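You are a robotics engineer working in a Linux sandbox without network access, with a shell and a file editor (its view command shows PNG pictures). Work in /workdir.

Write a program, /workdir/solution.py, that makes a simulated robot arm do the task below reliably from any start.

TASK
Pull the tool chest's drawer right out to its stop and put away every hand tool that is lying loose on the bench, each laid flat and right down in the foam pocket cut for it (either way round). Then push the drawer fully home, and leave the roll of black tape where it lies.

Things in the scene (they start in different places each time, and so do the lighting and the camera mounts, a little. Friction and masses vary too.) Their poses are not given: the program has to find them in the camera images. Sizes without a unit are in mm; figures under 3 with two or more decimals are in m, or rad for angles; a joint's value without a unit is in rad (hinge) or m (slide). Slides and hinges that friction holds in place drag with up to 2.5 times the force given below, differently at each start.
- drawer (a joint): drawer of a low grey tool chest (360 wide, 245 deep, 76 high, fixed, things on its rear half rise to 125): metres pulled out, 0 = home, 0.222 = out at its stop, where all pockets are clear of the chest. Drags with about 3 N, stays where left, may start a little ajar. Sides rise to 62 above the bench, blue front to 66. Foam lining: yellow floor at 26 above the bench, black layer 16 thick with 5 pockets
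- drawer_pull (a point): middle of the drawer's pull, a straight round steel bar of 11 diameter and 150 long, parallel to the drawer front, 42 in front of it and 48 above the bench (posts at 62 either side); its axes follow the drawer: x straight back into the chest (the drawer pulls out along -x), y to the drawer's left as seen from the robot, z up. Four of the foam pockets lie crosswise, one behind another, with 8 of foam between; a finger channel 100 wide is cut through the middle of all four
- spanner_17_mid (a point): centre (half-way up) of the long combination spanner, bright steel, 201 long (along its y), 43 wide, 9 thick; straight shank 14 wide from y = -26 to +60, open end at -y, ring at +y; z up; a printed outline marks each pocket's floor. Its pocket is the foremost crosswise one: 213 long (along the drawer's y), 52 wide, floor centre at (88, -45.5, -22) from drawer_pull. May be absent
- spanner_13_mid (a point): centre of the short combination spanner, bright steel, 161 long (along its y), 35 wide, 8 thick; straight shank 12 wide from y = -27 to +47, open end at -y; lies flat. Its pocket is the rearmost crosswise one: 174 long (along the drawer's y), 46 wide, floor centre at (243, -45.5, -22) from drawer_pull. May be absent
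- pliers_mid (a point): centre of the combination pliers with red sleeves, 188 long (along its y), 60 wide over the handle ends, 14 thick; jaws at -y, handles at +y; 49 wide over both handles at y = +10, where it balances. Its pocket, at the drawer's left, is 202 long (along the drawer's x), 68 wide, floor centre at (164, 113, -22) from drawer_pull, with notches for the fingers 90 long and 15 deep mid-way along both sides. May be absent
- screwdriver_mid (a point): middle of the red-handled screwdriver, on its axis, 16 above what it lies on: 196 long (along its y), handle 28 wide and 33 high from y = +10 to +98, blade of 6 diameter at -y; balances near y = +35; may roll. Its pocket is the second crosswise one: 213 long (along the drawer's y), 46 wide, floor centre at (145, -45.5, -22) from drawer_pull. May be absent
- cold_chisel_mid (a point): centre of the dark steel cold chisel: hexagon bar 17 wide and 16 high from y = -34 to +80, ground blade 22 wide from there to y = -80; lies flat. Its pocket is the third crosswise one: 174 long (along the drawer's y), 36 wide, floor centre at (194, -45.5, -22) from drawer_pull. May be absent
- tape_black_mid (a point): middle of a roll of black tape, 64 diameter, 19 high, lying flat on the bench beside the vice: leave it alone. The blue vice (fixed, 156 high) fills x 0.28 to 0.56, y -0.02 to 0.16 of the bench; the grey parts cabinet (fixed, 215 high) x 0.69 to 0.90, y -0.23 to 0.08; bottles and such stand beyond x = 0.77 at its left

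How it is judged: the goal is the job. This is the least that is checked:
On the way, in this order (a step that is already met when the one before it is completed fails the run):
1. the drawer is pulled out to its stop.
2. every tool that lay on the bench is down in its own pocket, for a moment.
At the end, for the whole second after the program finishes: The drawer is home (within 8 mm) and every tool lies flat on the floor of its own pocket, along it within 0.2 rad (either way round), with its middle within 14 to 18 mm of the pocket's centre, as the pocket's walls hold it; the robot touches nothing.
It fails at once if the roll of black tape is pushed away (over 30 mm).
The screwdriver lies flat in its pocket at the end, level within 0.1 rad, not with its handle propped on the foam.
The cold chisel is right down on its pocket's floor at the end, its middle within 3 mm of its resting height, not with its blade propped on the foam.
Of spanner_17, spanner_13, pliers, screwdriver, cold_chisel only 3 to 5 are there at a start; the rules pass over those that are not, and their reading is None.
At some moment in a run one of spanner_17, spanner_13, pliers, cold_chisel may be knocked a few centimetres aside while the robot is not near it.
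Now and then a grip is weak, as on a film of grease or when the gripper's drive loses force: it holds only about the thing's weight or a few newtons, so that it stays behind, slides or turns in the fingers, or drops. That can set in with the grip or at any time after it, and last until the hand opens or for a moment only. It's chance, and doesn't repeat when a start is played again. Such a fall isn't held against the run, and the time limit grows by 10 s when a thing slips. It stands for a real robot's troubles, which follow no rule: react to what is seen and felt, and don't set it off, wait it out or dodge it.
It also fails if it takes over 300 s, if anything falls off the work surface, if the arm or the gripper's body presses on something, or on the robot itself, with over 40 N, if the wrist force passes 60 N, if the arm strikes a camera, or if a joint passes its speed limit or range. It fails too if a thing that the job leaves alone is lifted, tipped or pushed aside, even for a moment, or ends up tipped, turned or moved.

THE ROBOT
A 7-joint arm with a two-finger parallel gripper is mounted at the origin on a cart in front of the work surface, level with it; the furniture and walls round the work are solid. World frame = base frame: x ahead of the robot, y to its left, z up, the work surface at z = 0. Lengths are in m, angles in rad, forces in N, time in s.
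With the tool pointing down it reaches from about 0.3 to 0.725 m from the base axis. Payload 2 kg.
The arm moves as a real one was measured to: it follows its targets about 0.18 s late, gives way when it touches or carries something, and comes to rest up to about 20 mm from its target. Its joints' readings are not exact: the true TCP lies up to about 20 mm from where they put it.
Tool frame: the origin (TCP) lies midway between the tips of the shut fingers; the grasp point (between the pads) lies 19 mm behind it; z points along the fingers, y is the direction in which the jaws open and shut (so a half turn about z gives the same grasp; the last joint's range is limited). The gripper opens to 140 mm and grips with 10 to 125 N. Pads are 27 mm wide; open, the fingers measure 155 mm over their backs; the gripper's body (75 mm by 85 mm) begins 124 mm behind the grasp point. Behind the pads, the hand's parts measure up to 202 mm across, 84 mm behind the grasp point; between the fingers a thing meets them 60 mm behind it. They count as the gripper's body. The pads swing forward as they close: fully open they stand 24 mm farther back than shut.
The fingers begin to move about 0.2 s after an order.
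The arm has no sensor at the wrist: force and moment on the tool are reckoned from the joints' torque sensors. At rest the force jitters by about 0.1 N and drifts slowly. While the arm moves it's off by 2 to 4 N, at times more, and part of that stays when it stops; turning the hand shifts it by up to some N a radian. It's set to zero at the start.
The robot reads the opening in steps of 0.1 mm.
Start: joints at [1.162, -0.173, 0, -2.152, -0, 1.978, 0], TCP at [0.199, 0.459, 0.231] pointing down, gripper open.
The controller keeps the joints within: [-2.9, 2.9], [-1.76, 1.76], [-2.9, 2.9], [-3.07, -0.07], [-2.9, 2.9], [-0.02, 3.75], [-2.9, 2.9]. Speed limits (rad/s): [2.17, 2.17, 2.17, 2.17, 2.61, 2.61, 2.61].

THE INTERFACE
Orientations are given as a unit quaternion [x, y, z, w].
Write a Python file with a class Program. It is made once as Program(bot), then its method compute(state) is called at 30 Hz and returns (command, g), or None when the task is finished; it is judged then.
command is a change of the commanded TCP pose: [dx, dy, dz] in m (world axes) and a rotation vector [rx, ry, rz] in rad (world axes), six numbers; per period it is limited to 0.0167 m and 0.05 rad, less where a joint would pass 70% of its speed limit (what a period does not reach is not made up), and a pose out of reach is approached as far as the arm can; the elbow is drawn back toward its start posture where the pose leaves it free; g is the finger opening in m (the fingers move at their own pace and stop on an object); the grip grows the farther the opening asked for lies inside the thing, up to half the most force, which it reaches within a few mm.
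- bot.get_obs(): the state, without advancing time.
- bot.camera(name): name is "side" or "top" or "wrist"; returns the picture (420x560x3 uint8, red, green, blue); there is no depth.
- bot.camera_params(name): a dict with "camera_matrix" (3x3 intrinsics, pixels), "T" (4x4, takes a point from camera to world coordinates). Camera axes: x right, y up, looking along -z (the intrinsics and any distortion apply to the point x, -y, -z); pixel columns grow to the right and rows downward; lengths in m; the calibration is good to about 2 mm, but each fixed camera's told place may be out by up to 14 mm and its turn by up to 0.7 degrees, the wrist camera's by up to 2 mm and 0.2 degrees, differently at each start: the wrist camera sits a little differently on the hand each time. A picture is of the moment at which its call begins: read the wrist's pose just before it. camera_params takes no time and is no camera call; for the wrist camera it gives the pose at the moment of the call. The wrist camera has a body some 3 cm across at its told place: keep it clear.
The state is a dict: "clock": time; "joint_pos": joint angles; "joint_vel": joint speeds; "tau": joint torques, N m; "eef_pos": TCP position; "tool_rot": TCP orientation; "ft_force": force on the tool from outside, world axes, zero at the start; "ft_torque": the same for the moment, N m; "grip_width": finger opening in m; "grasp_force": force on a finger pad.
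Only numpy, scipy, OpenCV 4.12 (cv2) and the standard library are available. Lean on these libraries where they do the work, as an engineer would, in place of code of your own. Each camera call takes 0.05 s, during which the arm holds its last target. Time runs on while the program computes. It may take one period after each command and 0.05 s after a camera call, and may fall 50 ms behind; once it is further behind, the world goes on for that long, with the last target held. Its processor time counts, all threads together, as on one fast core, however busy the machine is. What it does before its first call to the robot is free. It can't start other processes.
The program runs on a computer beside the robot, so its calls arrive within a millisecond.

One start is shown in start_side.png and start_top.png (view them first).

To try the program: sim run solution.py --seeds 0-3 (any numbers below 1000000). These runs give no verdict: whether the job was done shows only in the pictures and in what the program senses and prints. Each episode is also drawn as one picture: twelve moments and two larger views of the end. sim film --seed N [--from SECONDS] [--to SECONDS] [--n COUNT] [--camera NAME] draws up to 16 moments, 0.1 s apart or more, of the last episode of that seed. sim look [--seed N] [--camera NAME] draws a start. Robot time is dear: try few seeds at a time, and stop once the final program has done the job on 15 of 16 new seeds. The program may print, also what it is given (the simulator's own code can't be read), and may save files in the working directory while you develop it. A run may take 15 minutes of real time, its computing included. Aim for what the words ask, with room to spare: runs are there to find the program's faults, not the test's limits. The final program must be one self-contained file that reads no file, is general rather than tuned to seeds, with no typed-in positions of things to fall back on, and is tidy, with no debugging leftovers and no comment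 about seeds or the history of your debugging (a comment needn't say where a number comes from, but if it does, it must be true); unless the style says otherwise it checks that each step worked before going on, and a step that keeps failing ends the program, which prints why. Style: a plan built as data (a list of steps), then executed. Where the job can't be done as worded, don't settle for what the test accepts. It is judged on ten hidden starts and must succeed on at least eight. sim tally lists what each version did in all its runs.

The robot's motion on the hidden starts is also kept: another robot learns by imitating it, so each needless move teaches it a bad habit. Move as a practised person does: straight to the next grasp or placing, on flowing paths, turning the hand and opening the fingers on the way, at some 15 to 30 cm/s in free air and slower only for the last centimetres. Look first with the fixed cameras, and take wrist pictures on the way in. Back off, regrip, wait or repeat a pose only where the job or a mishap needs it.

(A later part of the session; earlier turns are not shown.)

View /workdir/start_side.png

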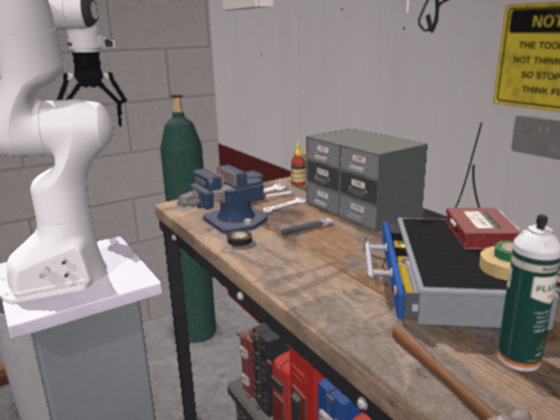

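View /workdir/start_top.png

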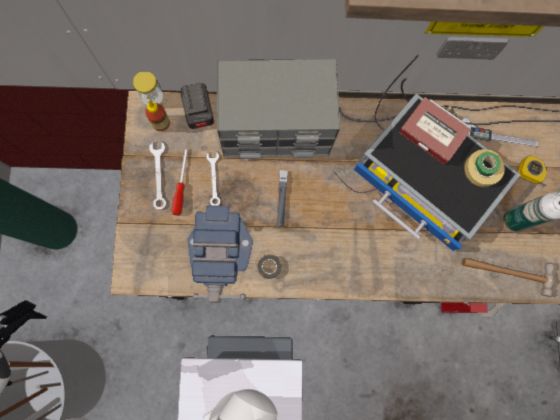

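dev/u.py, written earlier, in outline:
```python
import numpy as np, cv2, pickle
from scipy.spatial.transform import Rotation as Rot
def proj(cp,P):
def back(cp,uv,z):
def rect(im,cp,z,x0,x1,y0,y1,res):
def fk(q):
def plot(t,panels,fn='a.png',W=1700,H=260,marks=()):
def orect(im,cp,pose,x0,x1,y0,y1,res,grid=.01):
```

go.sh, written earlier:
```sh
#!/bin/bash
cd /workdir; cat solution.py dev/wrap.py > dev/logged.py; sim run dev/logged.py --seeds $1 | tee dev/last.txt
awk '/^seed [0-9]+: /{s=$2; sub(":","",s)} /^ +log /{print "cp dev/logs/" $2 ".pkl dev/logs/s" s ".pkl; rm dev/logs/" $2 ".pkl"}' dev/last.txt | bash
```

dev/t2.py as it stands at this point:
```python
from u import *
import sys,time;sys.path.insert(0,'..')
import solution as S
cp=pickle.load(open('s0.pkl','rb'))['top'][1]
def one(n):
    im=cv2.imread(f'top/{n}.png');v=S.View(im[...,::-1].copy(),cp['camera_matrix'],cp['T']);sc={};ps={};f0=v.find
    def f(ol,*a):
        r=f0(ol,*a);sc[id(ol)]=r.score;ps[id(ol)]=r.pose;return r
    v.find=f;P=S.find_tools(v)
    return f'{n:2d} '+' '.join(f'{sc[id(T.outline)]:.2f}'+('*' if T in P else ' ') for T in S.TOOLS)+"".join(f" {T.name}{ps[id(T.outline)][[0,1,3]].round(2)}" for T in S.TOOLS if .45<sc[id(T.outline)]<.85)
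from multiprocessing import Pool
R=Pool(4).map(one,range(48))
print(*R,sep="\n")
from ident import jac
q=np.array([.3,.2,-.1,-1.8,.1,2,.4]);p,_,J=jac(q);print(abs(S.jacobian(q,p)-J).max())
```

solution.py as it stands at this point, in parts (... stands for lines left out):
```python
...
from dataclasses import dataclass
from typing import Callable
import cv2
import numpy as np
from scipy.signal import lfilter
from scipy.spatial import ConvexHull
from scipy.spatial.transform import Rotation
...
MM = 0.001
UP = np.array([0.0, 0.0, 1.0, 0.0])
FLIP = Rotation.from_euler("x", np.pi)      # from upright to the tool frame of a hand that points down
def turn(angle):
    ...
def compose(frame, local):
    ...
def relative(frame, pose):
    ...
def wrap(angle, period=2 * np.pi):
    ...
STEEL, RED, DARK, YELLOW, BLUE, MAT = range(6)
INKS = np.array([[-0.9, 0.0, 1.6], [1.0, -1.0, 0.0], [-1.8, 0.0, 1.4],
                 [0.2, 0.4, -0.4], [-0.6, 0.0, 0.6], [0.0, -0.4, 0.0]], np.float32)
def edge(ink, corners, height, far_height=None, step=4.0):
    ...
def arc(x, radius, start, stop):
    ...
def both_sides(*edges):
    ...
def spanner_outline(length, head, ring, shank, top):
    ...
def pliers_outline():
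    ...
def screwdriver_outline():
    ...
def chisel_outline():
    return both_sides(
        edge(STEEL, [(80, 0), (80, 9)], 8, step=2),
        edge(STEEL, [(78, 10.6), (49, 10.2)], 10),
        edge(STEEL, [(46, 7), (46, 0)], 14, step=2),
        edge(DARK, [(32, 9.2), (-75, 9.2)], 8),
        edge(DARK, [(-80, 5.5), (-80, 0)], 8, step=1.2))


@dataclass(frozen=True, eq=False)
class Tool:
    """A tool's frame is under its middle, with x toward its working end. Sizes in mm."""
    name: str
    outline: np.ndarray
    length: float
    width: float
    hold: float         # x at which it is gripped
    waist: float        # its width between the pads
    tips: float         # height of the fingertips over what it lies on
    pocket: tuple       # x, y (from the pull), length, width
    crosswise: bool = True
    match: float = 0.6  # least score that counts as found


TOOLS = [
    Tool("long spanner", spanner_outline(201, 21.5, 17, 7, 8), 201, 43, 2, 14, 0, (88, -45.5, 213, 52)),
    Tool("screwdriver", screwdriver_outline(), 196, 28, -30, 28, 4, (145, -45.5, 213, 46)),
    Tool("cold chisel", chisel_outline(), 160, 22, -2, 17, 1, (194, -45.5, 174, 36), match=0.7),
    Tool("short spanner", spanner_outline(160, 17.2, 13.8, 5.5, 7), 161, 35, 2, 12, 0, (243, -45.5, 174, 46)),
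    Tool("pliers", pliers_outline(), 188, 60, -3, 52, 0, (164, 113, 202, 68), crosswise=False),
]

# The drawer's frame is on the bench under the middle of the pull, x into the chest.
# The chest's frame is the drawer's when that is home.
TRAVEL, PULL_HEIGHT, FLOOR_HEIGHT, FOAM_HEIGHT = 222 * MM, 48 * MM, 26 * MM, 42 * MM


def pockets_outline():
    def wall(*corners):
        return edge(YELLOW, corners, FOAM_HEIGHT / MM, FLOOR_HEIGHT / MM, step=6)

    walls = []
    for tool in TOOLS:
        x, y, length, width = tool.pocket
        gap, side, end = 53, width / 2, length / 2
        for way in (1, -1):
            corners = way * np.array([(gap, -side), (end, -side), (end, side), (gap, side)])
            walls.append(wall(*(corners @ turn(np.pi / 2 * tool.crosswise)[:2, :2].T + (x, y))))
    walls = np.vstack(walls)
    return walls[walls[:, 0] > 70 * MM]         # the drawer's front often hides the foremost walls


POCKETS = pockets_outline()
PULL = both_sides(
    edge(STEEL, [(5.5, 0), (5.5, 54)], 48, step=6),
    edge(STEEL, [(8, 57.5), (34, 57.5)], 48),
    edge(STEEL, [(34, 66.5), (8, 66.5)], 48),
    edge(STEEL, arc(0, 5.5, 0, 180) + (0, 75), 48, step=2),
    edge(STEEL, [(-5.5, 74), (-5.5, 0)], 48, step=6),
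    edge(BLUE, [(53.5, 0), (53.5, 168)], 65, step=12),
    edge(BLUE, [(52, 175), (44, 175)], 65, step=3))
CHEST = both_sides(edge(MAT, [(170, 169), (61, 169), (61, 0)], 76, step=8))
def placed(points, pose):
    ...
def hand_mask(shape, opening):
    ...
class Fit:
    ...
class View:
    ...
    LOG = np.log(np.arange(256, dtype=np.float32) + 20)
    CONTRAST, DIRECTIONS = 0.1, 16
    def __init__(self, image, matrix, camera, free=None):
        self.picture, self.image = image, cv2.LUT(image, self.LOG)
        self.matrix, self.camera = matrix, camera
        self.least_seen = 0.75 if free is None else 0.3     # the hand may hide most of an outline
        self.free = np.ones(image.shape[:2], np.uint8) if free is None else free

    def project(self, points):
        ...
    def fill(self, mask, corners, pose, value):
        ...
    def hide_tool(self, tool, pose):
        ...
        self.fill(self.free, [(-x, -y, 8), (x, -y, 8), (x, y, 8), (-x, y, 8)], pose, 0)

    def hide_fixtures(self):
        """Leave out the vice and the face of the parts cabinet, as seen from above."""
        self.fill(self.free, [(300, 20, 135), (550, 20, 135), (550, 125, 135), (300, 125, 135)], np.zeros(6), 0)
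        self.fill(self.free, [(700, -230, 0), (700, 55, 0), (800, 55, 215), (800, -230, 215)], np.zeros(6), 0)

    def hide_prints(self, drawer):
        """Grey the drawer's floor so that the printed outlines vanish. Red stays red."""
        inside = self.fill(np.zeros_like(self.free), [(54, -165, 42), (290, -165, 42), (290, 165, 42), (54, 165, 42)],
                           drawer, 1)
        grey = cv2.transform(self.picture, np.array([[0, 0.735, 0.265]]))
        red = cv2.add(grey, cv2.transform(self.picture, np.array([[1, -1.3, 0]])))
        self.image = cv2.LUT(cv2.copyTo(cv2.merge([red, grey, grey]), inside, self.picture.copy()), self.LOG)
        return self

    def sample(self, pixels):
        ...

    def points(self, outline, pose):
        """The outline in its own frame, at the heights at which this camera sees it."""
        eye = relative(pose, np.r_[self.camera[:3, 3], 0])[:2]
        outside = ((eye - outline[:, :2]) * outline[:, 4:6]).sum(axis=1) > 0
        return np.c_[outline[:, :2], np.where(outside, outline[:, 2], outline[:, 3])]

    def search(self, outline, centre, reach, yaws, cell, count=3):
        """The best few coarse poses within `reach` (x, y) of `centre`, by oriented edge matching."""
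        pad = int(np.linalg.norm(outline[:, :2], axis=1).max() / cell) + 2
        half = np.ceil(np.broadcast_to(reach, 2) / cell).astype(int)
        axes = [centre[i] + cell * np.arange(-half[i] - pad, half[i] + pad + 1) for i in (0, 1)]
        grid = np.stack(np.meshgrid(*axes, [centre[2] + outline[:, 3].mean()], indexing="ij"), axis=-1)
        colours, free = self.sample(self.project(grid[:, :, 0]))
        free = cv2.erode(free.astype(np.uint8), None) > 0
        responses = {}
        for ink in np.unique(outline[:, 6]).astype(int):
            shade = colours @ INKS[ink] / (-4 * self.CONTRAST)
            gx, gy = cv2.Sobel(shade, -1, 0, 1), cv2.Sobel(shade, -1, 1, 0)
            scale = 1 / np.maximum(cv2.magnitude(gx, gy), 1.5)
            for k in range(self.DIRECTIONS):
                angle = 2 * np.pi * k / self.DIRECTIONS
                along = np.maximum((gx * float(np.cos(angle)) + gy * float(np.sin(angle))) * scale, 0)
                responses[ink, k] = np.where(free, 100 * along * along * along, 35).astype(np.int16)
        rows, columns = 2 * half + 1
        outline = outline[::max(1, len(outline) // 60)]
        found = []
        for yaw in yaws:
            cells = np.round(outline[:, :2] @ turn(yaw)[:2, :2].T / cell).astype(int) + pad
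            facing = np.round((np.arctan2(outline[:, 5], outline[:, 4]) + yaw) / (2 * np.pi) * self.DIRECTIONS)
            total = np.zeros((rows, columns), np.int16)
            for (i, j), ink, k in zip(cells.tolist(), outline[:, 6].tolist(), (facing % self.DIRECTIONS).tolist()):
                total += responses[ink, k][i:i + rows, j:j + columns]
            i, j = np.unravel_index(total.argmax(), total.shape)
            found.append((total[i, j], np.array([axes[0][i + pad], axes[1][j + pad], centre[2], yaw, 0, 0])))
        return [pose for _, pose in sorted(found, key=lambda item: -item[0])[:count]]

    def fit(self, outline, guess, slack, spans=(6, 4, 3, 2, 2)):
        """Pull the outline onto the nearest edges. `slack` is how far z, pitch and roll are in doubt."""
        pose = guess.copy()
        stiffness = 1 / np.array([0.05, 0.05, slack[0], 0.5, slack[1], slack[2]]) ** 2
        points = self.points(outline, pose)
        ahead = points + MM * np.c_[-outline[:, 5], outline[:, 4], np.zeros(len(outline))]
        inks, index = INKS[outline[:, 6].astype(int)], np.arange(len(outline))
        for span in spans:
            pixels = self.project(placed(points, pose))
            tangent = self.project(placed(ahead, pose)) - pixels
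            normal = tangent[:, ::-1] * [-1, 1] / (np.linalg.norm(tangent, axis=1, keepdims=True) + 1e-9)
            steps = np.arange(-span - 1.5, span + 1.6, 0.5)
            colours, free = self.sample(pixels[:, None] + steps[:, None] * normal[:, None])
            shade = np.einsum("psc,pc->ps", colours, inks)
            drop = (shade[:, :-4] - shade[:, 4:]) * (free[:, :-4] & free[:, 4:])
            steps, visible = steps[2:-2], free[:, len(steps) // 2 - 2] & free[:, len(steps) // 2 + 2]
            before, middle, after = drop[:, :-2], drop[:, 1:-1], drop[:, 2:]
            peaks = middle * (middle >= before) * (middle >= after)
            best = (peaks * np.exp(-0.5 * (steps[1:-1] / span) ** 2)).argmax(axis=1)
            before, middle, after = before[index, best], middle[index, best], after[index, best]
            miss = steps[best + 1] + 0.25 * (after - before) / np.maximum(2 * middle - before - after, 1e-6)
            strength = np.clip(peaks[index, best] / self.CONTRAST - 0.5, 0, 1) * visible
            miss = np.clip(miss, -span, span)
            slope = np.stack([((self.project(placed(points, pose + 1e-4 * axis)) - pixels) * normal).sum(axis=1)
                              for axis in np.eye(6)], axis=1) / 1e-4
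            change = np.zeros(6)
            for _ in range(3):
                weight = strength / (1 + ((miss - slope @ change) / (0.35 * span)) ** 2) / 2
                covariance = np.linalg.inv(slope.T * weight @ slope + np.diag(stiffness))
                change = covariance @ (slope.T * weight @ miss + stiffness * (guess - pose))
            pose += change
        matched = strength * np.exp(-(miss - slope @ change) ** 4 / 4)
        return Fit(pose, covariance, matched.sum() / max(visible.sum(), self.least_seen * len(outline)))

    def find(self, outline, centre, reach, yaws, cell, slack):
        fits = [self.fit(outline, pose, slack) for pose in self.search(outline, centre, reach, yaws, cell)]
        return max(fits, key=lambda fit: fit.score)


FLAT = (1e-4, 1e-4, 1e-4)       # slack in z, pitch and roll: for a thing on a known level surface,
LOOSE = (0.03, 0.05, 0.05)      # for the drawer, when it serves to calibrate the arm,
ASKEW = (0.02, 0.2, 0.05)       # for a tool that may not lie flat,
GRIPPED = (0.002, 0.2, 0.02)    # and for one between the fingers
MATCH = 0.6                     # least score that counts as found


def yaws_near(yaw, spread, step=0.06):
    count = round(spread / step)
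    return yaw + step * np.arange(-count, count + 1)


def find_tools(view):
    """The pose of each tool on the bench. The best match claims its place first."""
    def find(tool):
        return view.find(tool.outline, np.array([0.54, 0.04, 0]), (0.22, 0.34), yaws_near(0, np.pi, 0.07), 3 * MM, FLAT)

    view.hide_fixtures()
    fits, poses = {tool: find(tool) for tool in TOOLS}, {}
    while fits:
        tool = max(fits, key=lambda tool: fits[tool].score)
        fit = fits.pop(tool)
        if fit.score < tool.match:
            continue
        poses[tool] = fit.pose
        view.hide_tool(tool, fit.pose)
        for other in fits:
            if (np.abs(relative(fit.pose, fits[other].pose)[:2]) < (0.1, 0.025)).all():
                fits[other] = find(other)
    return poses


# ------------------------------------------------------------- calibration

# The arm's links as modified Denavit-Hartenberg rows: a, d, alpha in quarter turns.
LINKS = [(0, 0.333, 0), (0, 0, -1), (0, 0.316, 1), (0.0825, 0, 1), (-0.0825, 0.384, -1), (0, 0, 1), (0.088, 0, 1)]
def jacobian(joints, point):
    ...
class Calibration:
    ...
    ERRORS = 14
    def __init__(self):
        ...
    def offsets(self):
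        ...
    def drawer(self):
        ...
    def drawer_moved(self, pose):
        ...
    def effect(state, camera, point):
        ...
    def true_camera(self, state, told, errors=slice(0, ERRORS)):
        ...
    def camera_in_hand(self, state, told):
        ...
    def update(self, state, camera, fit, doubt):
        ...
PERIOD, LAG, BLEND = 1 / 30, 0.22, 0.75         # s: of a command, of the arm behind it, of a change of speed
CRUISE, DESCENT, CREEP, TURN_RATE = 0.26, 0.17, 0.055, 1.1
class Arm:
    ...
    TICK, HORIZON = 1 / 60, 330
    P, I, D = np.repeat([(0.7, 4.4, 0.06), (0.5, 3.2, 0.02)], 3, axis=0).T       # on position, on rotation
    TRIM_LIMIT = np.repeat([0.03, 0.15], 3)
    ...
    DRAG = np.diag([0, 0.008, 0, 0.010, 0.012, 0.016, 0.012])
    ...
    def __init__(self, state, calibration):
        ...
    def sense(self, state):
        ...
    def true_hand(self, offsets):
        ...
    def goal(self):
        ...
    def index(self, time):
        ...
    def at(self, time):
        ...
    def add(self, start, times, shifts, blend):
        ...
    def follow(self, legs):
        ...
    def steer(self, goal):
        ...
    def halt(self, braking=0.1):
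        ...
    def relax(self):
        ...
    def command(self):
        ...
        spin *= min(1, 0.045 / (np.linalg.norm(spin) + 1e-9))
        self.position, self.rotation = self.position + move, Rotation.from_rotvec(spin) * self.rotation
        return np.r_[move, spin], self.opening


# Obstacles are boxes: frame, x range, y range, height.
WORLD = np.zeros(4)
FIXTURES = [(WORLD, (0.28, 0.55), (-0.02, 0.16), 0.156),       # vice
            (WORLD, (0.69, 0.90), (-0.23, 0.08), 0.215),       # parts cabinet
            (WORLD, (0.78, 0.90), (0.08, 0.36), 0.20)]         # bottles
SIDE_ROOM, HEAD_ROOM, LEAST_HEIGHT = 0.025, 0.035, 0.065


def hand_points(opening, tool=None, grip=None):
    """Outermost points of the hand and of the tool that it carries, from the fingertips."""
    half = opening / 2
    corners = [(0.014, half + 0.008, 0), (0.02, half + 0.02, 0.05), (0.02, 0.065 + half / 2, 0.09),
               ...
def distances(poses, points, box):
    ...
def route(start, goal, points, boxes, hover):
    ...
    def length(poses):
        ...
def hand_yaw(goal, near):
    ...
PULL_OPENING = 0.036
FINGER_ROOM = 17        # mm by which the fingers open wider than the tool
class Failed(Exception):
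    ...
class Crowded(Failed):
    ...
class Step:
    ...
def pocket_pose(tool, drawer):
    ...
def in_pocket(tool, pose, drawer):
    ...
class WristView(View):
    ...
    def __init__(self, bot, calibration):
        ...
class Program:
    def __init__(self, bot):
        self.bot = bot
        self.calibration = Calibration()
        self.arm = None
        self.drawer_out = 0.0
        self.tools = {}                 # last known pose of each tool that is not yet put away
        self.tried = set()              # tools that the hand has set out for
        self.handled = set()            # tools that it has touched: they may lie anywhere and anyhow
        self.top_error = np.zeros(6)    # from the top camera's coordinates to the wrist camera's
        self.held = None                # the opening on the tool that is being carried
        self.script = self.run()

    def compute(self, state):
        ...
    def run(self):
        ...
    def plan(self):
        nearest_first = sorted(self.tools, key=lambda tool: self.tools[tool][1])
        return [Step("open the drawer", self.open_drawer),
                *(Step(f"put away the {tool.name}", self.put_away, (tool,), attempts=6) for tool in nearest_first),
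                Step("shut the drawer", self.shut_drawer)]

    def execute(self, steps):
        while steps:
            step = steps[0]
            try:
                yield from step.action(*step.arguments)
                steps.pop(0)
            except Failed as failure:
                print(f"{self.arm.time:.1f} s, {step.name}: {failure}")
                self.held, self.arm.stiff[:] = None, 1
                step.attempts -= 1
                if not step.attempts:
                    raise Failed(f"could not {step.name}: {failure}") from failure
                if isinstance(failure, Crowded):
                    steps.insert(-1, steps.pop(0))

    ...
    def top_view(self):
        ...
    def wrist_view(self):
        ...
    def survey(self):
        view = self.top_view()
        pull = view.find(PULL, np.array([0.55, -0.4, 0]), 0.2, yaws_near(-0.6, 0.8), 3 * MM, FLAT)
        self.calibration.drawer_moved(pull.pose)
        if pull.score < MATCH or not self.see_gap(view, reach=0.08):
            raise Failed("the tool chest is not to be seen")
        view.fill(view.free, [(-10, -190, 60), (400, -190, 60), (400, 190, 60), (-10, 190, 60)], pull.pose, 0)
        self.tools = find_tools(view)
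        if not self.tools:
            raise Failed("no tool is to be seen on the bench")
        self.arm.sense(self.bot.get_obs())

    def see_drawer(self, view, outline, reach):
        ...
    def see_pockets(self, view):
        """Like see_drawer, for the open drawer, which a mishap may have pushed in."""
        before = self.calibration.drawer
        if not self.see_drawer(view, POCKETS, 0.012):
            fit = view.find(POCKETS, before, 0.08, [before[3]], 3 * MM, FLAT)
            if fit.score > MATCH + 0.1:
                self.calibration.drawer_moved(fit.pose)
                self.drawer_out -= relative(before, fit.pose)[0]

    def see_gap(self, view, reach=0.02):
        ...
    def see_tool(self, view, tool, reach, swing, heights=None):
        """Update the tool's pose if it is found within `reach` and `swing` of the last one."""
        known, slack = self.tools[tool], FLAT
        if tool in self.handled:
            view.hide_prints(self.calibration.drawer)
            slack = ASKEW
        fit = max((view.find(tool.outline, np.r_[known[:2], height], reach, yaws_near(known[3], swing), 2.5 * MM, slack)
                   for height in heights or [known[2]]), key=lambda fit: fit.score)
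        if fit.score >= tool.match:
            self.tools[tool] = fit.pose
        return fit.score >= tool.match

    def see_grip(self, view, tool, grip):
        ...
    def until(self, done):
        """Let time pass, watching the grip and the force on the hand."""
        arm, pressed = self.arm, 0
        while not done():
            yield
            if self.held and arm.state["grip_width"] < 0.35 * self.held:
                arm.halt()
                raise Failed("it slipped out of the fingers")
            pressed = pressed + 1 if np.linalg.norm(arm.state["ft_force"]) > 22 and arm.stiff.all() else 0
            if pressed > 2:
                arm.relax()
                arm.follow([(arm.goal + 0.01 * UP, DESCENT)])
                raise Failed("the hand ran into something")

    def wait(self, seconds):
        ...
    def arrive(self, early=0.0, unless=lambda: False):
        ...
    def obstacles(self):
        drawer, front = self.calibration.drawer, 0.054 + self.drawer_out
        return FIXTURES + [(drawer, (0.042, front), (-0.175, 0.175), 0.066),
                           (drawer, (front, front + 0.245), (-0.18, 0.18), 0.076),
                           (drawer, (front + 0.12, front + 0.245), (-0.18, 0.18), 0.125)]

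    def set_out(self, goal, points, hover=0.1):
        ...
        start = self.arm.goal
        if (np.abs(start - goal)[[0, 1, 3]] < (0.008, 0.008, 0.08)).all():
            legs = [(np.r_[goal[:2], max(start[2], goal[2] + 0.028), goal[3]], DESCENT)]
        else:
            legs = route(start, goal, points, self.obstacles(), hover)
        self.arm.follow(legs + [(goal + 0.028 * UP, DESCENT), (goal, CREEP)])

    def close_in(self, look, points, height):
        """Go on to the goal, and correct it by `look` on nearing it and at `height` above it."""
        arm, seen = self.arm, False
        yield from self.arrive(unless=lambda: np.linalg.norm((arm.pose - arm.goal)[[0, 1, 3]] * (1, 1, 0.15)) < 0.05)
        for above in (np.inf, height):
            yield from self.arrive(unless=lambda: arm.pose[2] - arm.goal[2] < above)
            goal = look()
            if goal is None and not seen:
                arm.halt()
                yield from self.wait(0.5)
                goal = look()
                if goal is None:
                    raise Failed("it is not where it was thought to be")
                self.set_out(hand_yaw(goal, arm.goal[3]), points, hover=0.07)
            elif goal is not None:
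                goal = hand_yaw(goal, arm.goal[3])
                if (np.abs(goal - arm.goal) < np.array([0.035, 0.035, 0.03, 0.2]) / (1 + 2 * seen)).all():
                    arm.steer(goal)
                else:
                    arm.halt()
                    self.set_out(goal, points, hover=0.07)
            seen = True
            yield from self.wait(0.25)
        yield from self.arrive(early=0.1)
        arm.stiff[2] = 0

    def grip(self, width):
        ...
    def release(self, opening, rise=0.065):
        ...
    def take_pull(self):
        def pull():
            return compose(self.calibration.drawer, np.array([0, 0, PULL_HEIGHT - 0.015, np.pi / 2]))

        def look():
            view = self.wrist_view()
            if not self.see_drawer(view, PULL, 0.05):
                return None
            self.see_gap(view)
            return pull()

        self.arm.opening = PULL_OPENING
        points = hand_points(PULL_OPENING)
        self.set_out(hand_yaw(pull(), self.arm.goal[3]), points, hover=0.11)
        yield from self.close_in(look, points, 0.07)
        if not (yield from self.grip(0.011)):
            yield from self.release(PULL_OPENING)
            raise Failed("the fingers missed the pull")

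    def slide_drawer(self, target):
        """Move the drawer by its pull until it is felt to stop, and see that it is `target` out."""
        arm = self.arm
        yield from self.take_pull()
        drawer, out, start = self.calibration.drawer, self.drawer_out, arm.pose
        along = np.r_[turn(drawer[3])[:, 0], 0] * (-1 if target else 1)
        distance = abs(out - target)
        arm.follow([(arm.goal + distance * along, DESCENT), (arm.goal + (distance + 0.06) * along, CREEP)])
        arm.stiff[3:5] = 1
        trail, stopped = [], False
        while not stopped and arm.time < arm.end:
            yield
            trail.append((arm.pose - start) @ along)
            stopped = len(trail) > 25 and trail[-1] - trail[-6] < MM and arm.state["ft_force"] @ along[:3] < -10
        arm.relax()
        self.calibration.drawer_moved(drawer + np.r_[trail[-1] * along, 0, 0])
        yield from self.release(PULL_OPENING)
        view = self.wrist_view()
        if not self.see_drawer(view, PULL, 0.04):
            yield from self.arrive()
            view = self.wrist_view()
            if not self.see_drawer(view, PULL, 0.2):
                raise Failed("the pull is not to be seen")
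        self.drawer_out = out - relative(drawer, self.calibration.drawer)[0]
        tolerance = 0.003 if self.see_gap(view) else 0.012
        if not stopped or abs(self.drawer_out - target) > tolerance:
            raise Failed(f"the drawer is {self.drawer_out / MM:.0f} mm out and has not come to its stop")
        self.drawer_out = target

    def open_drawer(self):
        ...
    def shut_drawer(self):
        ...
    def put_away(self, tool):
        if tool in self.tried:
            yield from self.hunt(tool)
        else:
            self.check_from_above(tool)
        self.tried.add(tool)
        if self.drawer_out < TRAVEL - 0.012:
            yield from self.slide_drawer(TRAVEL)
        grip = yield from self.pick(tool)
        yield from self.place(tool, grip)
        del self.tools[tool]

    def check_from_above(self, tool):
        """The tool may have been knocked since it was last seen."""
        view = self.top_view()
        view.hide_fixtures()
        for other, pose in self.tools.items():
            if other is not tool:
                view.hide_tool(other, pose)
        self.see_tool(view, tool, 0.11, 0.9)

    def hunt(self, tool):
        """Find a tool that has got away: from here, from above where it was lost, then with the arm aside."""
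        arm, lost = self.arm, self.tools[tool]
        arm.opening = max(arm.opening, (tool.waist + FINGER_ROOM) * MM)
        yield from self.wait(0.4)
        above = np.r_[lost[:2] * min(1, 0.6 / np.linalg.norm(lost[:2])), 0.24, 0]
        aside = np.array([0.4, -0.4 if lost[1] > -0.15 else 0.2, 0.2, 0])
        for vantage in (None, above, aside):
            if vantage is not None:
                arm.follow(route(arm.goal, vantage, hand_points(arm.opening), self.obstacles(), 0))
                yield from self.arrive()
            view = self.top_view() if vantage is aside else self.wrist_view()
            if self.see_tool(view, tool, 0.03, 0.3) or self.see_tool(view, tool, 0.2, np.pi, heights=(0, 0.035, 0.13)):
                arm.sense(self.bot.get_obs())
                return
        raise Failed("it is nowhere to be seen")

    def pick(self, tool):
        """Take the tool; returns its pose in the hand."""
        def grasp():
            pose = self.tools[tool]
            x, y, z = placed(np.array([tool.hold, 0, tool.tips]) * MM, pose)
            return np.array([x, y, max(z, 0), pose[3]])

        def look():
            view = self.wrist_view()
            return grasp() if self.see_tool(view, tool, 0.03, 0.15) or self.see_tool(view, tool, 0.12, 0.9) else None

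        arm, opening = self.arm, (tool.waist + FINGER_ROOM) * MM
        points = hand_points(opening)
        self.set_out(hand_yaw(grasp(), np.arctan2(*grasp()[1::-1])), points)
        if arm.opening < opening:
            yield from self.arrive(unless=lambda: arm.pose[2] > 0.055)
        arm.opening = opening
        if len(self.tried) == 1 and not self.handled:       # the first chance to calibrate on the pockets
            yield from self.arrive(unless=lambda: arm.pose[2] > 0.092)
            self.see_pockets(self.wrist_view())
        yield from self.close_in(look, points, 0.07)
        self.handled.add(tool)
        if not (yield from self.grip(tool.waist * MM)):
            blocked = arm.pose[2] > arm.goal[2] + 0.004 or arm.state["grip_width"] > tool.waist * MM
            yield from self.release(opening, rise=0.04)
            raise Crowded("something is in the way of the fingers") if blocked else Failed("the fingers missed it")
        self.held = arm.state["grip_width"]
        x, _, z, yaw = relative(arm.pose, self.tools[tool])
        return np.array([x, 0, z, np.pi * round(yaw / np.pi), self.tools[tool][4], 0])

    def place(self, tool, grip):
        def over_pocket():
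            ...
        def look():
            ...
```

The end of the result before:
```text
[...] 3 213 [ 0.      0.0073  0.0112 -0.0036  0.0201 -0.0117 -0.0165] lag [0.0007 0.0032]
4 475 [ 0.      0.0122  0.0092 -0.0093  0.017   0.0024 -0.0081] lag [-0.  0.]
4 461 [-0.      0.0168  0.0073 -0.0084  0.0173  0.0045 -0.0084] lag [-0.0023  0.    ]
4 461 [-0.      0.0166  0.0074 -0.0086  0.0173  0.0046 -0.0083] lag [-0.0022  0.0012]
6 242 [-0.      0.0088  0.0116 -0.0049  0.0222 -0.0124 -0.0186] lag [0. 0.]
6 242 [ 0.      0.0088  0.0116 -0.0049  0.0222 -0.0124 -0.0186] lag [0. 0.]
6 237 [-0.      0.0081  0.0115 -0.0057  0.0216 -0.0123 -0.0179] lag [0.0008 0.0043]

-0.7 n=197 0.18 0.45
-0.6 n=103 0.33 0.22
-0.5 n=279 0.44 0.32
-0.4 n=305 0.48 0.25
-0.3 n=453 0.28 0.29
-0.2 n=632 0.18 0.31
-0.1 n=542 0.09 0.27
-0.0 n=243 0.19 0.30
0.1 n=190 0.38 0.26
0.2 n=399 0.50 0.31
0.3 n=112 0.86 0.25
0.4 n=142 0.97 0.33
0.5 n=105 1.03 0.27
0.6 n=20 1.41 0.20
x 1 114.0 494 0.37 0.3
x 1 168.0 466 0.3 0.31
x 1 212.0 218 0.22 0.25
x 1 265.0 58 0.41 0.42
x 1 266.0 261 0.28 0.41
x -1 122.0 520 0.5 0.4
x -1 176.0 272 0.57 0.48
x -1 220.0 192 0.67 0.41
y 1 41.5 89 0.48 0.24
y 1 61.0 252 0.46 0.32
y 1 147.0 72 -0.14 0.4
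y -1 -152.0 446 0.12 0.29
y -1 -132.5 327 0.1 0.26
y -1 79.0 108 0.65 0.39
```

```bash
cd /workdir; python3 - <<'E'
s=open('solution.py').read()
def rep(a,b):
    global s
    assert s.count(a)==1,(a,s.count(a)); s=s.replace(a,b)
rep("TRAVEL, PULL_HEIGHT, FLOOR_HEIGHT, FOAM_HEIGHT = 222 * MM, 48 * MM, 26 * MM, 42 * MM","TRAVEL, PULL_HEIGHT, FLOOR_HEIGHT = 222 * MM, 48 * MM, 26 * MM")
rep('''    def wall(*corners):
        return edge(YELLOW, corners, FOAM_HEIGHT / MM, FLOOR_HEIGHT / MM, step=6)

''','''    """The yellow floor ends at the foot of a wall that faces the camera, else at the wall's upper edge."""
''')
rep("walls.append(wall(*(corners @ turn(np.pi / 2 * tool.crosswise)[:2, :2].T + (x, y))))","corners = corners @ turn(np.pi / 2 * tool.crosswise)[:2, :2].T + (x, y)\n            walls.append(edge(YELLOW, corners, 40, 26.4, step=6))")
rep('''        self.least_seen = 0.75 if free is None else 0.3     # the hand may hide most of an outline
''','')
rep('''        self.fill(self.free, [(300, 20, 135), (550, 20, 135), (550, 125, 135), (300, 125, 135)], np.zeros(6), 0)
''','''        near_vice = self.fill(np.zeros_like(self.free), [(280, -20, 100), (575, -20, 100), (575, 170, 100), (280, 170, 100)],
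                              np.zeros(6), 1)
        bluish = (self.image[..., 2] - self.image[..., 0] > 0.1) * near_vice
        self.free[cv2.morphologyEx(bluish, cv2.MORPH_CLOSE, np.ones((9, 9))) > 0] = 0
''')
rep("def fit(self, outline, guess, slack, spans=(6, 4, 3, 2, 2)):","def fit(self, outline, guess, slack, least_seen):")
rep("for span in spans:","for span in (6, 4, 3, 2, 2):")
rep('''        matched = strength * np.exp(-(miss - slope @ change) ** 4 / 4)
''','''        matched = strength * np.exp(-(miss - slope @ change) ** 4 / 4)
        matched[(outline[:, 6] == DARK) & (colours[:, 2, 1] > colours[:, -1, 1] + 0.05)] = 0    # brighter inside
''')
rep("self.least_seen * len(outline)","least_seen * len(outline)")
rep('''        fits = [self.fit(outline, pose, slack) for pose''','''        """The best fit near `centre`. The wider the search, the more of the outline has to be in view."""
        least_seen = np.interp(np.max(reach), (0.05, 0.22), (0.3, 0.8))
        fits = [self.fit(outline, pose, slack, least_seen) for pose''')
rep('''def find_tools(view):
    """The pose of each tool on the bench. The best match claims its place first."""''','''def find_tools(view, tools, margin=0.0):
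    """The pose of each of the tools that is on the bench. The best match claims its place first."""''')
rep("{tool: find(tool) for tool in TOOLS}","{tool: find(tool) for tool in tools}")
rep("        if fit.score < tool.match:\n            continue","        if fit.score < tool.match + margin:\n            continue")
rep("        self.tried = set() ","        self.stowed = {}                # and of each that is\n        self.tried = set() ")
rep('''        view.fill(view.free, [(-10, -190, 60), (400, -190, 60), (400, 190, 60), (-10, 190, 60)], pull.pose, 0)
        self.tools = find_tools(view)
''','''        view.hide_chest(pull.pose)
        self.tools = find_tools(view, TOOLS)
''')
rep('''    def hide_prints(''','''    def hide_chest(self, drawer):
        self.fill(self.free, [(-10, -190, 60), (550, -190, 60), (550, 190, 60), (-10, 190, 60)], drawer, 0)

    def hide_prints(''')
rep('''        nearest_first = sorted(self.tools, key=lambda tool: self.tools[tool][1])
        return [Step("open the drawer", self.open_drawer),
                *(Step(f"put away the {tool.name}", self.put_away, (tool,), attempts=6) for tool in nearest_first),
                Step("shut the drawer", self.shut_drawer)]

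    def execute(self, steps):
        while steps:
            step = steps[0]
            try:
                yield from step.action(*step.arguments)
                steps.pop(0)
''','''        return [Step("open the drawer", self.open_drawer),
                *self.tool_steps(),
                Step("check that the bench is clear", self.check_bench),
                Step("shut the drawer", self.shut_drawer)]

    def tool_steps(self):
        nearest_first = sorted(self.tools, key=lambda tool: self.tools[tool][1])
        return [Step(f"put away the {tool.name}", self.put_away, (tool,), attempts=6) for tool in nearest_first]

    def execute(self, steps):
        """Work through the plan. A step that succeeds may leave further steps in its place."""
        while steps:
            step = steps[0]
            try:
                steps[:1] = (yield from step.action(*step.arguments)) or []
''')
rep("steps.insert(-1, steps.pop(0))","steps.insert(sum(other.action == step.action for other in steps) - 1, steps.pop(0))")
rep('''        fit = max((view.find(tool.outline, np.r_[known[:2], height], reach, yaws_near(known[3], swing), 2.5 * MM, slack)
                   for height in heights or [known[2]]), key=lambda fit: fit.score)
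        if fit.score >= tool.match:
            self.tools[tool] = fit.pose
        return fit.score >= tool.match
''','''        if reach > 0.05:
            for other, pose in (self.tools | self.stowed).items():
                if other is not tool:
                    view.hide_tool(other, pose)
        fits = [view.find(tool.outline, np.r_[known[:2], height], reach, yaws_near(known[3], swing), 2.5 * MM, slack)
                for height in heights or [known[2]]]
        fits = [fit for fit in fits if fit.score >= tool.match and self.could_rest(fit.pose)]
        if fits:
            self.tools[tool] = max(fits, key=lambda fit: fit.score).pose
        return bool(fits)

    def could_rest(self, pose):
        """Whether a tool could lie there: on the bench or on something, not in mid-air or inside the cabinet."""
        def gap(box):
            return distances(pose[None], np.zeros((1, 3)), box).item()

        support = max([0] + [box[3] for box in self.obstacles() if gap(box) < 0.06])
        return -0.015 < pose[2] < support + 0.03 and pose[0] > 0.29 and gap(CABINET) > 0.01 and gap(BOTTLES) > 0.01
''')
rep('''FIXTURES = [(WORLD, (0.28, 0.55), (-0.02, 0.16), 0.156),       # vice
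            (WORLD, (0.69, 0.90), (-0.23, 0.08), 0.215),       # parts cabinet
            (WORLD, (0.78, 0.90), (0.08, 0.36), 0.20)]         # bottles
''','''VICE = (WORLD, (0.28, 0.55), (-0.02, 0.16), 0.156)
CABINET = (WORLD, (0.69, 0.90), (-0.23, 0.08), 0.215)
BOTTLES = (WORLD, (0.77, 0.90), (0.08, 0.36), 0.20)
''')
rep('''        return FIXTURES + [(drawer, (0.042, front), (-0.175, 0.175), 0.066),
                           (drawer, (front, front + 0.245), (-0.18, 0.18), 0.076),
                           (drawer, (front + 0.12, front + 0.245), (-0.18, 0.18), 0.125)]''','''        return [VICE, CABINET, BOTTLES,
                (drawer, (0.042, front), (-0.175, 0.175), 0.066),
                (drawer, (front, front + 0.245), (-0.18, 0.18), 0.076),
                (drawer, (front + 0.12, front + 0.245), (-0.18, 0.18), 0.125)]''')
rep('''        view.hide_fixtures()
        for other, pose in self.tools.items():
            if other is not tool:
                view.hide_tool(other, pose)
        self.see_tool(view, tool, 0.11, 0.9)
''','''        view.hide_fixtures()
        self.see_tool(view, tool, 0.11, 0.9)

    def check_bench(self):
        """Steps for any tool that the first look missed."""
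        missing = [tool for tool in TOOLS if tool not in self.stowed]
        if missing:
            view = self.top_view()
            view.hide_chest(self.calibration.drawer)
            self.tools = find_tools(view, missing, margin=0.15)
            yield
        return self.tool_steps()
''')
rep("        del self.tools[tool]\n","        self.stowed[tool] = self.tools.pop(tool)\n")
rep('''                arm.follow([(arm.goal + 0.01 * UP, DESCENT)])
                raise''','''                arm.follow([(arm.goal + 0.015 * away, DESCENT)])
                while arm.time < arm.end:
                    yield
                raise''')
rep('''                arm.relax()
                arm.follow([(arm.goal + 0.015''','''                away = np.r_[arm.state["ft_force"] / np.linalg.norm(arm.state["ft_force"]), 0]
                arm.relax()
                arm.follow([(arm.goal + 0.015''')
rep('''np.linalg.norm(arm.state["ft_force"]) > 22 and arm.stiff.all()''','''np.linalg.norm(arm.state["ft_force"]) > 20 and arm.stiff.all()''')
rep("            if pressed > 2:","            if pressed > 1:")
rep('''        self.arm.opening = PULL_OPENING
        points = hand_points(PULL_OPENING)
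        self.set_out(hand_yaw(pull(), self.arm.goal[3]), points, hover=0.11)
''','''        points = hand_points(PULL_OPENING)
        self.set_out(hand_yaw(pull(), self.arm.goal[3]), points, hover=0.11)
        yield from self.shape_hand(PULL_OPENING)
''')
rep('''        if arm.opening < opening:
            yield from self.arrive(unless=lambda: arm.pose[2] > 0.055)
        arm.opening = opening
''','''        yield from self.shape_hand(opening)
''')
rep('''    def close_in(''','''    def shape_hand(self, opening):
        """Set the fingers for the next grasp, once they are clear of what they have let go."""
        arm = self.arm
        if opening != arm.opening:
            yield from self.arrive(early=2 * BLEND, unless=lambda: arm.pose[2] > 0.055)
            arm.opening = opening

    def close_in(''')
rep("        arm.opening = max(arm.opening, (tool.waist + FINGER_ROOM) * MM)\n","        arm.opening = (tool.waist + FINGER_ROOM) * MM\n")
rep("        if len(self.tried) == 1 and not self.handled:       # the first chance to calibrate on the pockets\n","        if not self.handled and arm.pose[1] < -0.15:        # the first chance to calibrate on the pockets\n")
rep("        if not self.see_drawer(view, POCKETS, 0.012):","        if not self.see_drawer(view, POCKETS, 0.012):")
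open('solution.py','w').write(s)
E
cd dev; cat > t2.py <<'E'
from u import *
import sys,time;sys.path.insert(0,'..')
import solution as S
cp=pickle.load(open('s0.pkl','rb'))['top'][1]
def one(a):
    n,j=a;T=cp['T'].copy();T[:2,3]+=j
    im=cv2.imread(f'top/{n}.png');v=S.View(im[...,::-1].copy(),cp['camera_matrix'],T);sc={};f0=v.find
    d=v.find(S.PULL,np.array([.55,-.4,0]),.2,S.yaws_near(-.6,.8),.003,S.FLAT);v.hide_chest(d.pose)
    def f(ol,*a):
        r=f0(ol,*a);sc.setdefault(id(ol),[]).append(r.score);return r
    v.find=f;P=S.find_tools(v,S.TOOLS)
    for T,p in P.items():
        q=v.project(S.placed(np.array([[T.length/2000,0,0]]),p))[0];cv2.putText(im,{'long spanner':'L','short spanner':'S','cold chisel':'C','pliers':'P','screwdriver':'D'}[T.name],(int(q[0])-5,int(q[1])-2),0,.5,(0,255,0),2)
    return [T in P for T in S.TOOLS],[sc[id(T.outline)] for T in S.TOOLS],d.score,im[115:315,100:320]
from multiprocessing import Pool
J=[(0,0),(-.02,.01),(-.01,-.015)];R=Pool(4).map(one,[(n,j) for n in range(100) for j in J])
for n in range(100):
    if not R[3*n][0]==R[3*n+1][0]==R[3*n+2][0]: print('differs',n,[r[:2] for r in R[3*n:3*n+3]])
for k,T in enumerate(S.TOOLS):
    print(T.name,'found',np.sort([r[1][k][-1] for r in R if r[0][k]])[:5].round(2),'absent last',np.sort([r[1][k][-1] for r in R if not r[0][k]])[-4:].round(2),'absent any',np.sort([max(r[1][k]) for r in R if not r[0][k]])[-4:].round(2))
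print('pull',min(r[2] for r in R))
I=[R[3*n][3] for n in range(100)];cv2.imwrite('a.png',np.vstack([np.hstack(I[j:j+10]) for j in range(0,100,10)]))
E
OPENBLAS_NUM_THREADS=1 python3 t2.py
```

View /workdir/dev/a.png

```text
long spanner found [0.71 0.73 0.73 0.75 0.81] absent last [0.34 0.36 0.39 0.5 ] absent any [0.66 0.69 0.69 0.7 ]
screwdriver found [0.93 0.93 0.93 0.94 0.94] absent last [0.52 0.52 0.52 0.53] absent any [0.53 0.54 0.55 0.55]
cold chisel found [0.86 0.86 0.86 0.89 0.89] absent last [0.49 0.5  0.51 0.53] absent any [0.49 0.5  0.51 0.53]
short spanner found [0.93 0.93 0.93 0.94 0.94] absent last [0.43 0.43 0.43 0.43] absent any [0.59 0.59 0.59 0.59]
pliers found [0.88 0.88 0.88 0.93 0.93] absent last [0.34 0.37 0.37 0.37] absent any [0.34 0.37 0.37 0.37]
pull 0.9166537799143033
```

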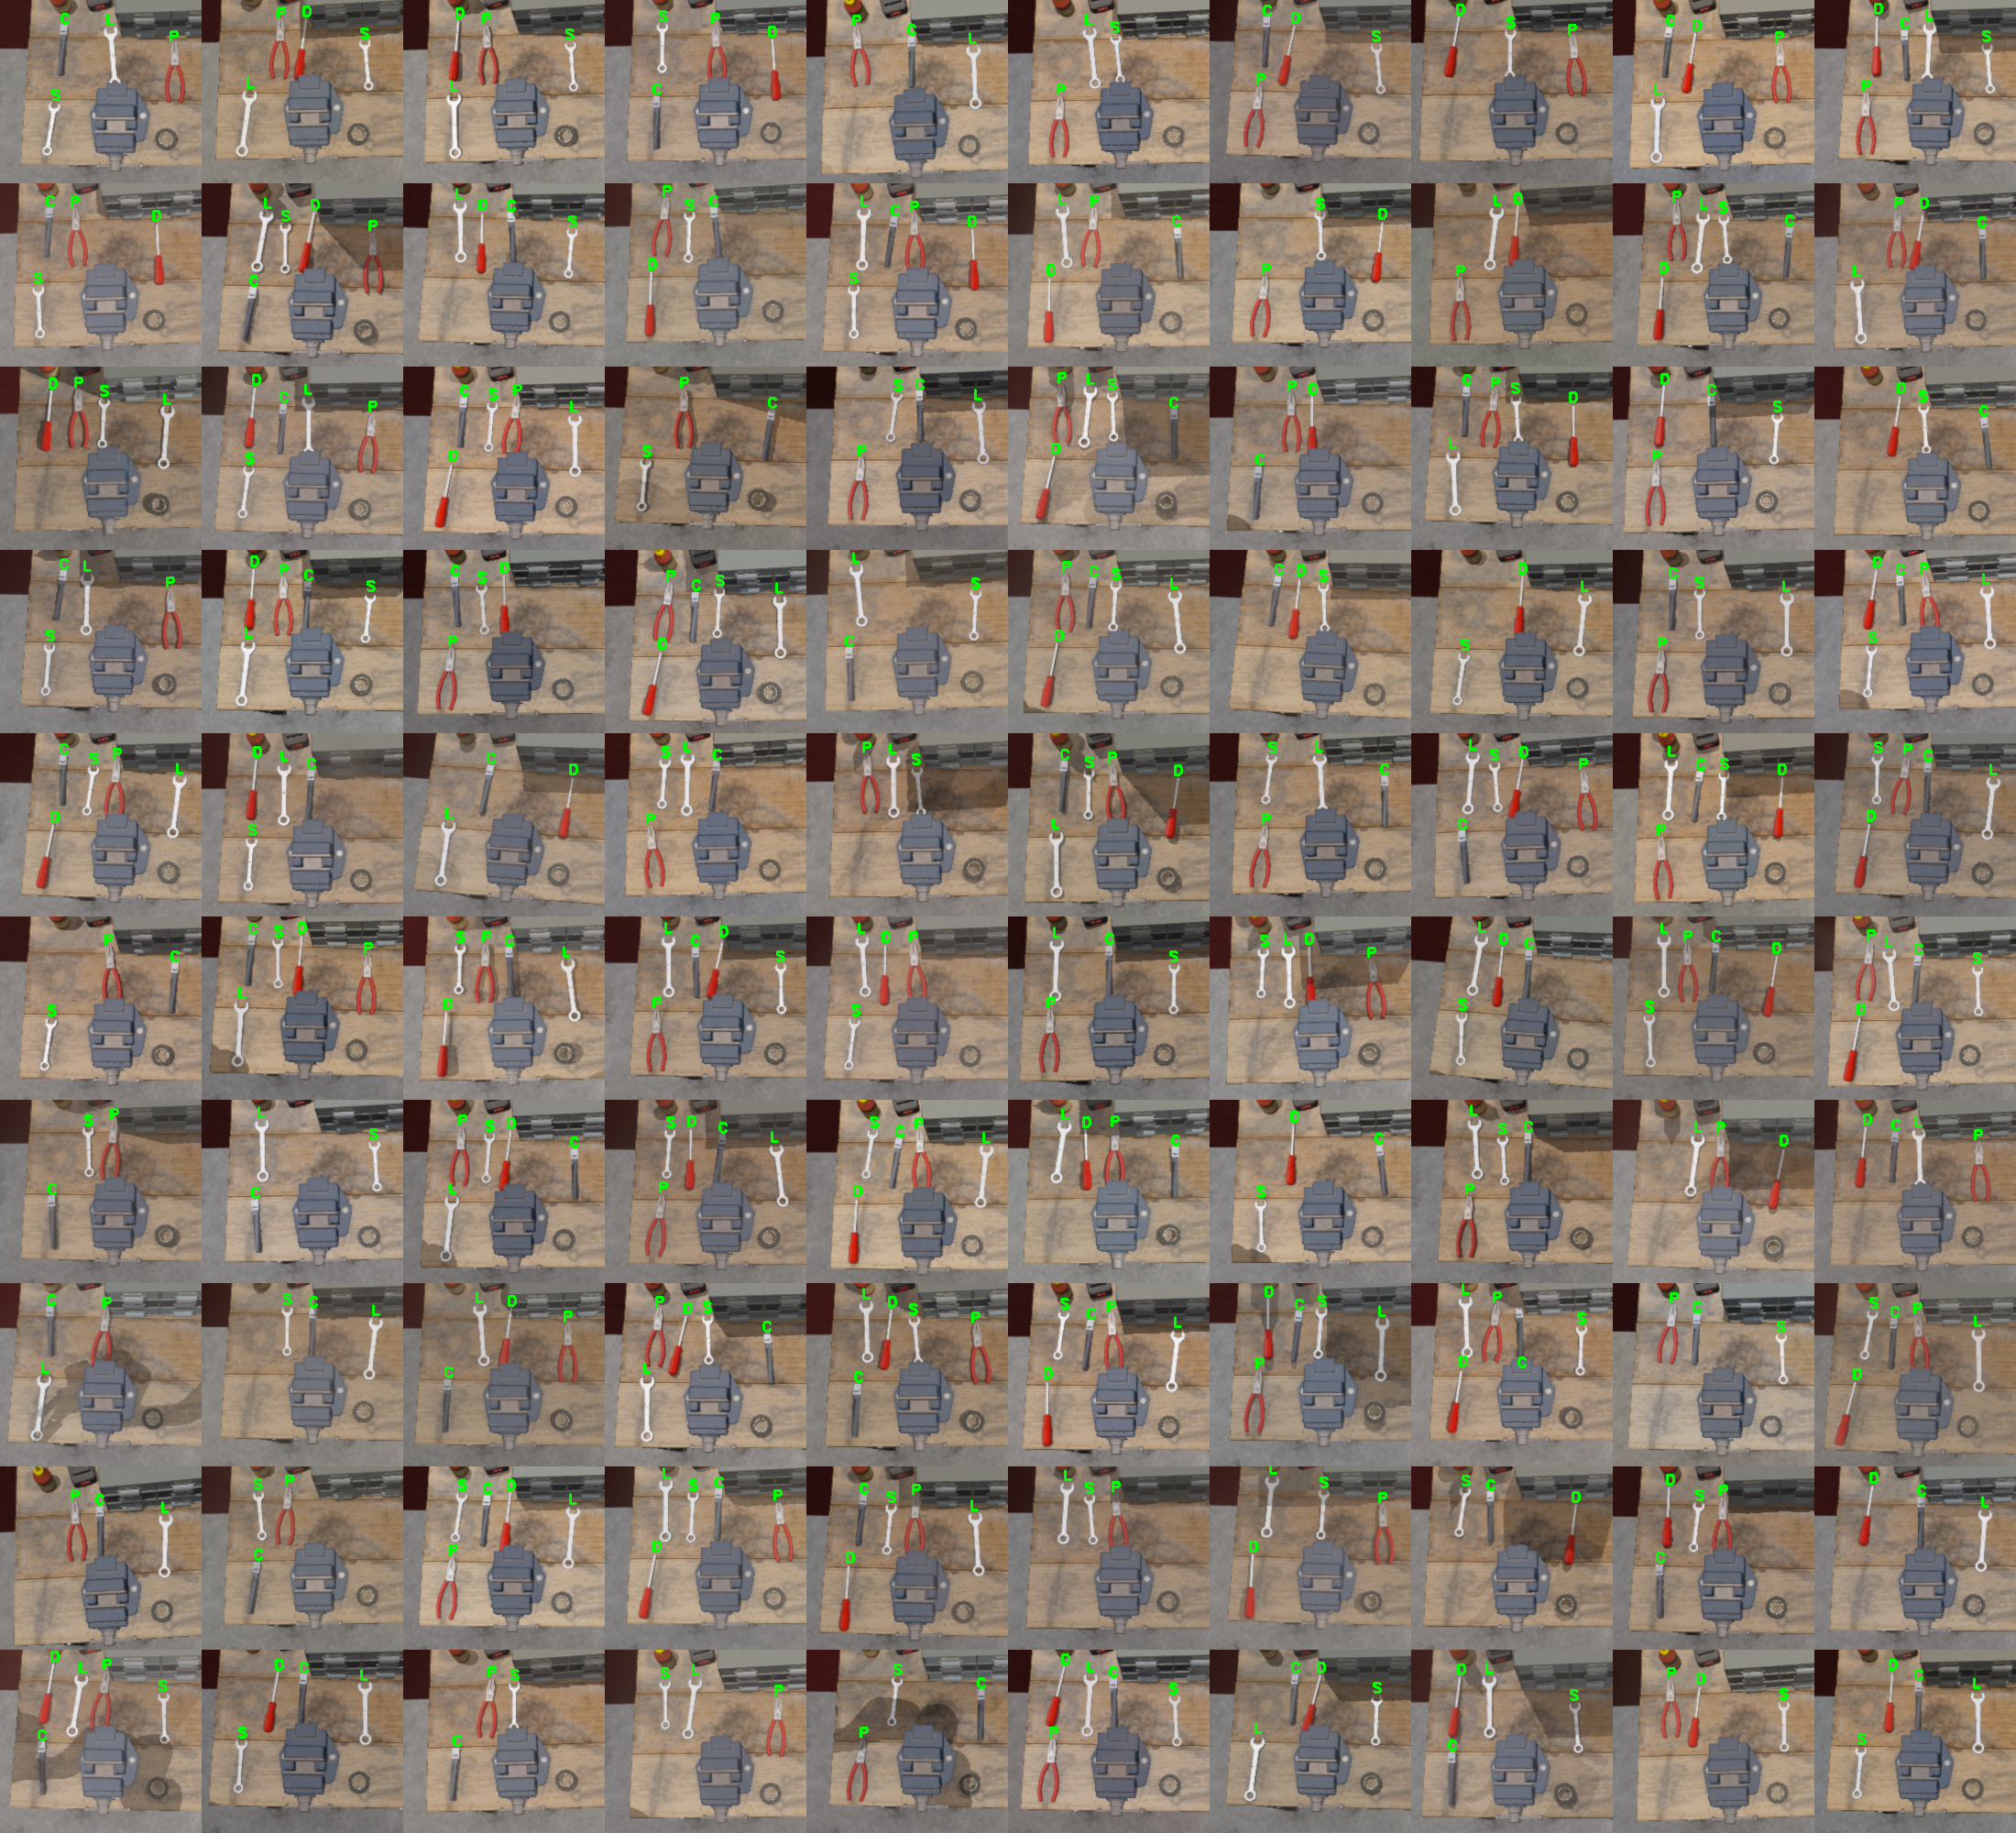

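```bash
cd /workdir; python3 - <<'E'
s=open('solution.py').read()
def rep(a,b):
    global s
    assert s.count(a)==1,(a,s.count(a)); s=s.replace(a,b)
rep("def search(self, outline, centre, reach, yaws, cell, count=3):","def search(self, outline, centre, reach, yaws, cell):")
rep("        return [pose for _, pose in sorted(found, key=lambda item: -item[0])[:count]]\n",'''        ranked = [pose for _, pose in sorted(found, key=lambda item: -item[0])]
        return ranked[:3] + [pose for pose in ranked[3:] if abs(wrap(pose[3] - ranked[0][3])) > 0.5][:2]
''')
rep("self.see_tool(view, tool, 0.12, 0.9) else None","self.see_tool(view, tool, 0.12, np.pi) else None")
open('solution.py','w').write(s)
E
cd dev; sed -i 's/^print(.pull.*/print("flipped",[i\/\/3 for i,r in enumerate(R) if r[4]])/; s/,im\[115:315,100:320\]/,im[115:315,100:320],any(abs(S.wrap(p[3]))>1 for p in P.values())/' t2.py; OPENBLAS_NUM_THREADS=1 python3 t2.py; ./go.sh 4,5,7 || true
```

```text
long spanner found [0.71 0.73 0.73 0.75 0.81] absent last [0.36 0.39 0.4  0.5 ] absent any [0.66 0.69 0.69 0.7 ]
screwdriver found [0.93 0.93 0.93 0.94 0.94] absent last [0.52 0.53 0.53 0.53] absent any [0.53 0.54 0.55 0.55]
cold chisel found [0.86 0.86 0.86 0.89 0.89] absent last [0.49 0.49 0.5  0.51] absent any [0.49 0.49 0.5  0.51]
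short spanner found [0.93 0.93 0.93 0.94 0.94] absent last [0.43 0.43 0.43 0.43] absent any [0.59 0.59 0.59 0.59]
pliers found [0.88 0.88 0.88 0.93 0.93] absent last [0.34 0.37 0.37 0.37] absent any [0.34 0.37 0.37 0.37]
flipped [77, 77, 77]
seed 4: ran (44.86 s, 0.92 s of it while the program computed)
  peaks (forces smoothed over 0.04 s; joint_speed as a share of its limit): {'wrist_N': 18.88, 'joint_speed': 0.55}
  printed:
    done: the tools are put away and the drawer is home
    log 292650
seed 5: ran (47.01 s, 0.84 s of it while the program computed)
  peaks (forces smoothed over 0.04 s; joint_speed as a share of its limit): {'wrist_N': 19.48, 'joint_speed': 0.47}
  printed:
    done: the tools are put away and the drawer is home
    log 269583
seed 7: ran (42.54 s, 0.78 s of it while the program computed)
  peaks (forces smoothed over 0.04 s; joint_speed as a share of its limit): {'wrist_N': 16.27, 'joint_speed': 0.54}
  printed:
    done: the tools are put away and the drawer is home
    log 288128
seed 4 drawn, picture: /workdir/pics/film_16_4.png
seed 5 drawn, picture: /workdir/pics/film_16_5.png
seed 7 drawn, picture: /workdir/pics/film_16_7.png
3 run
```

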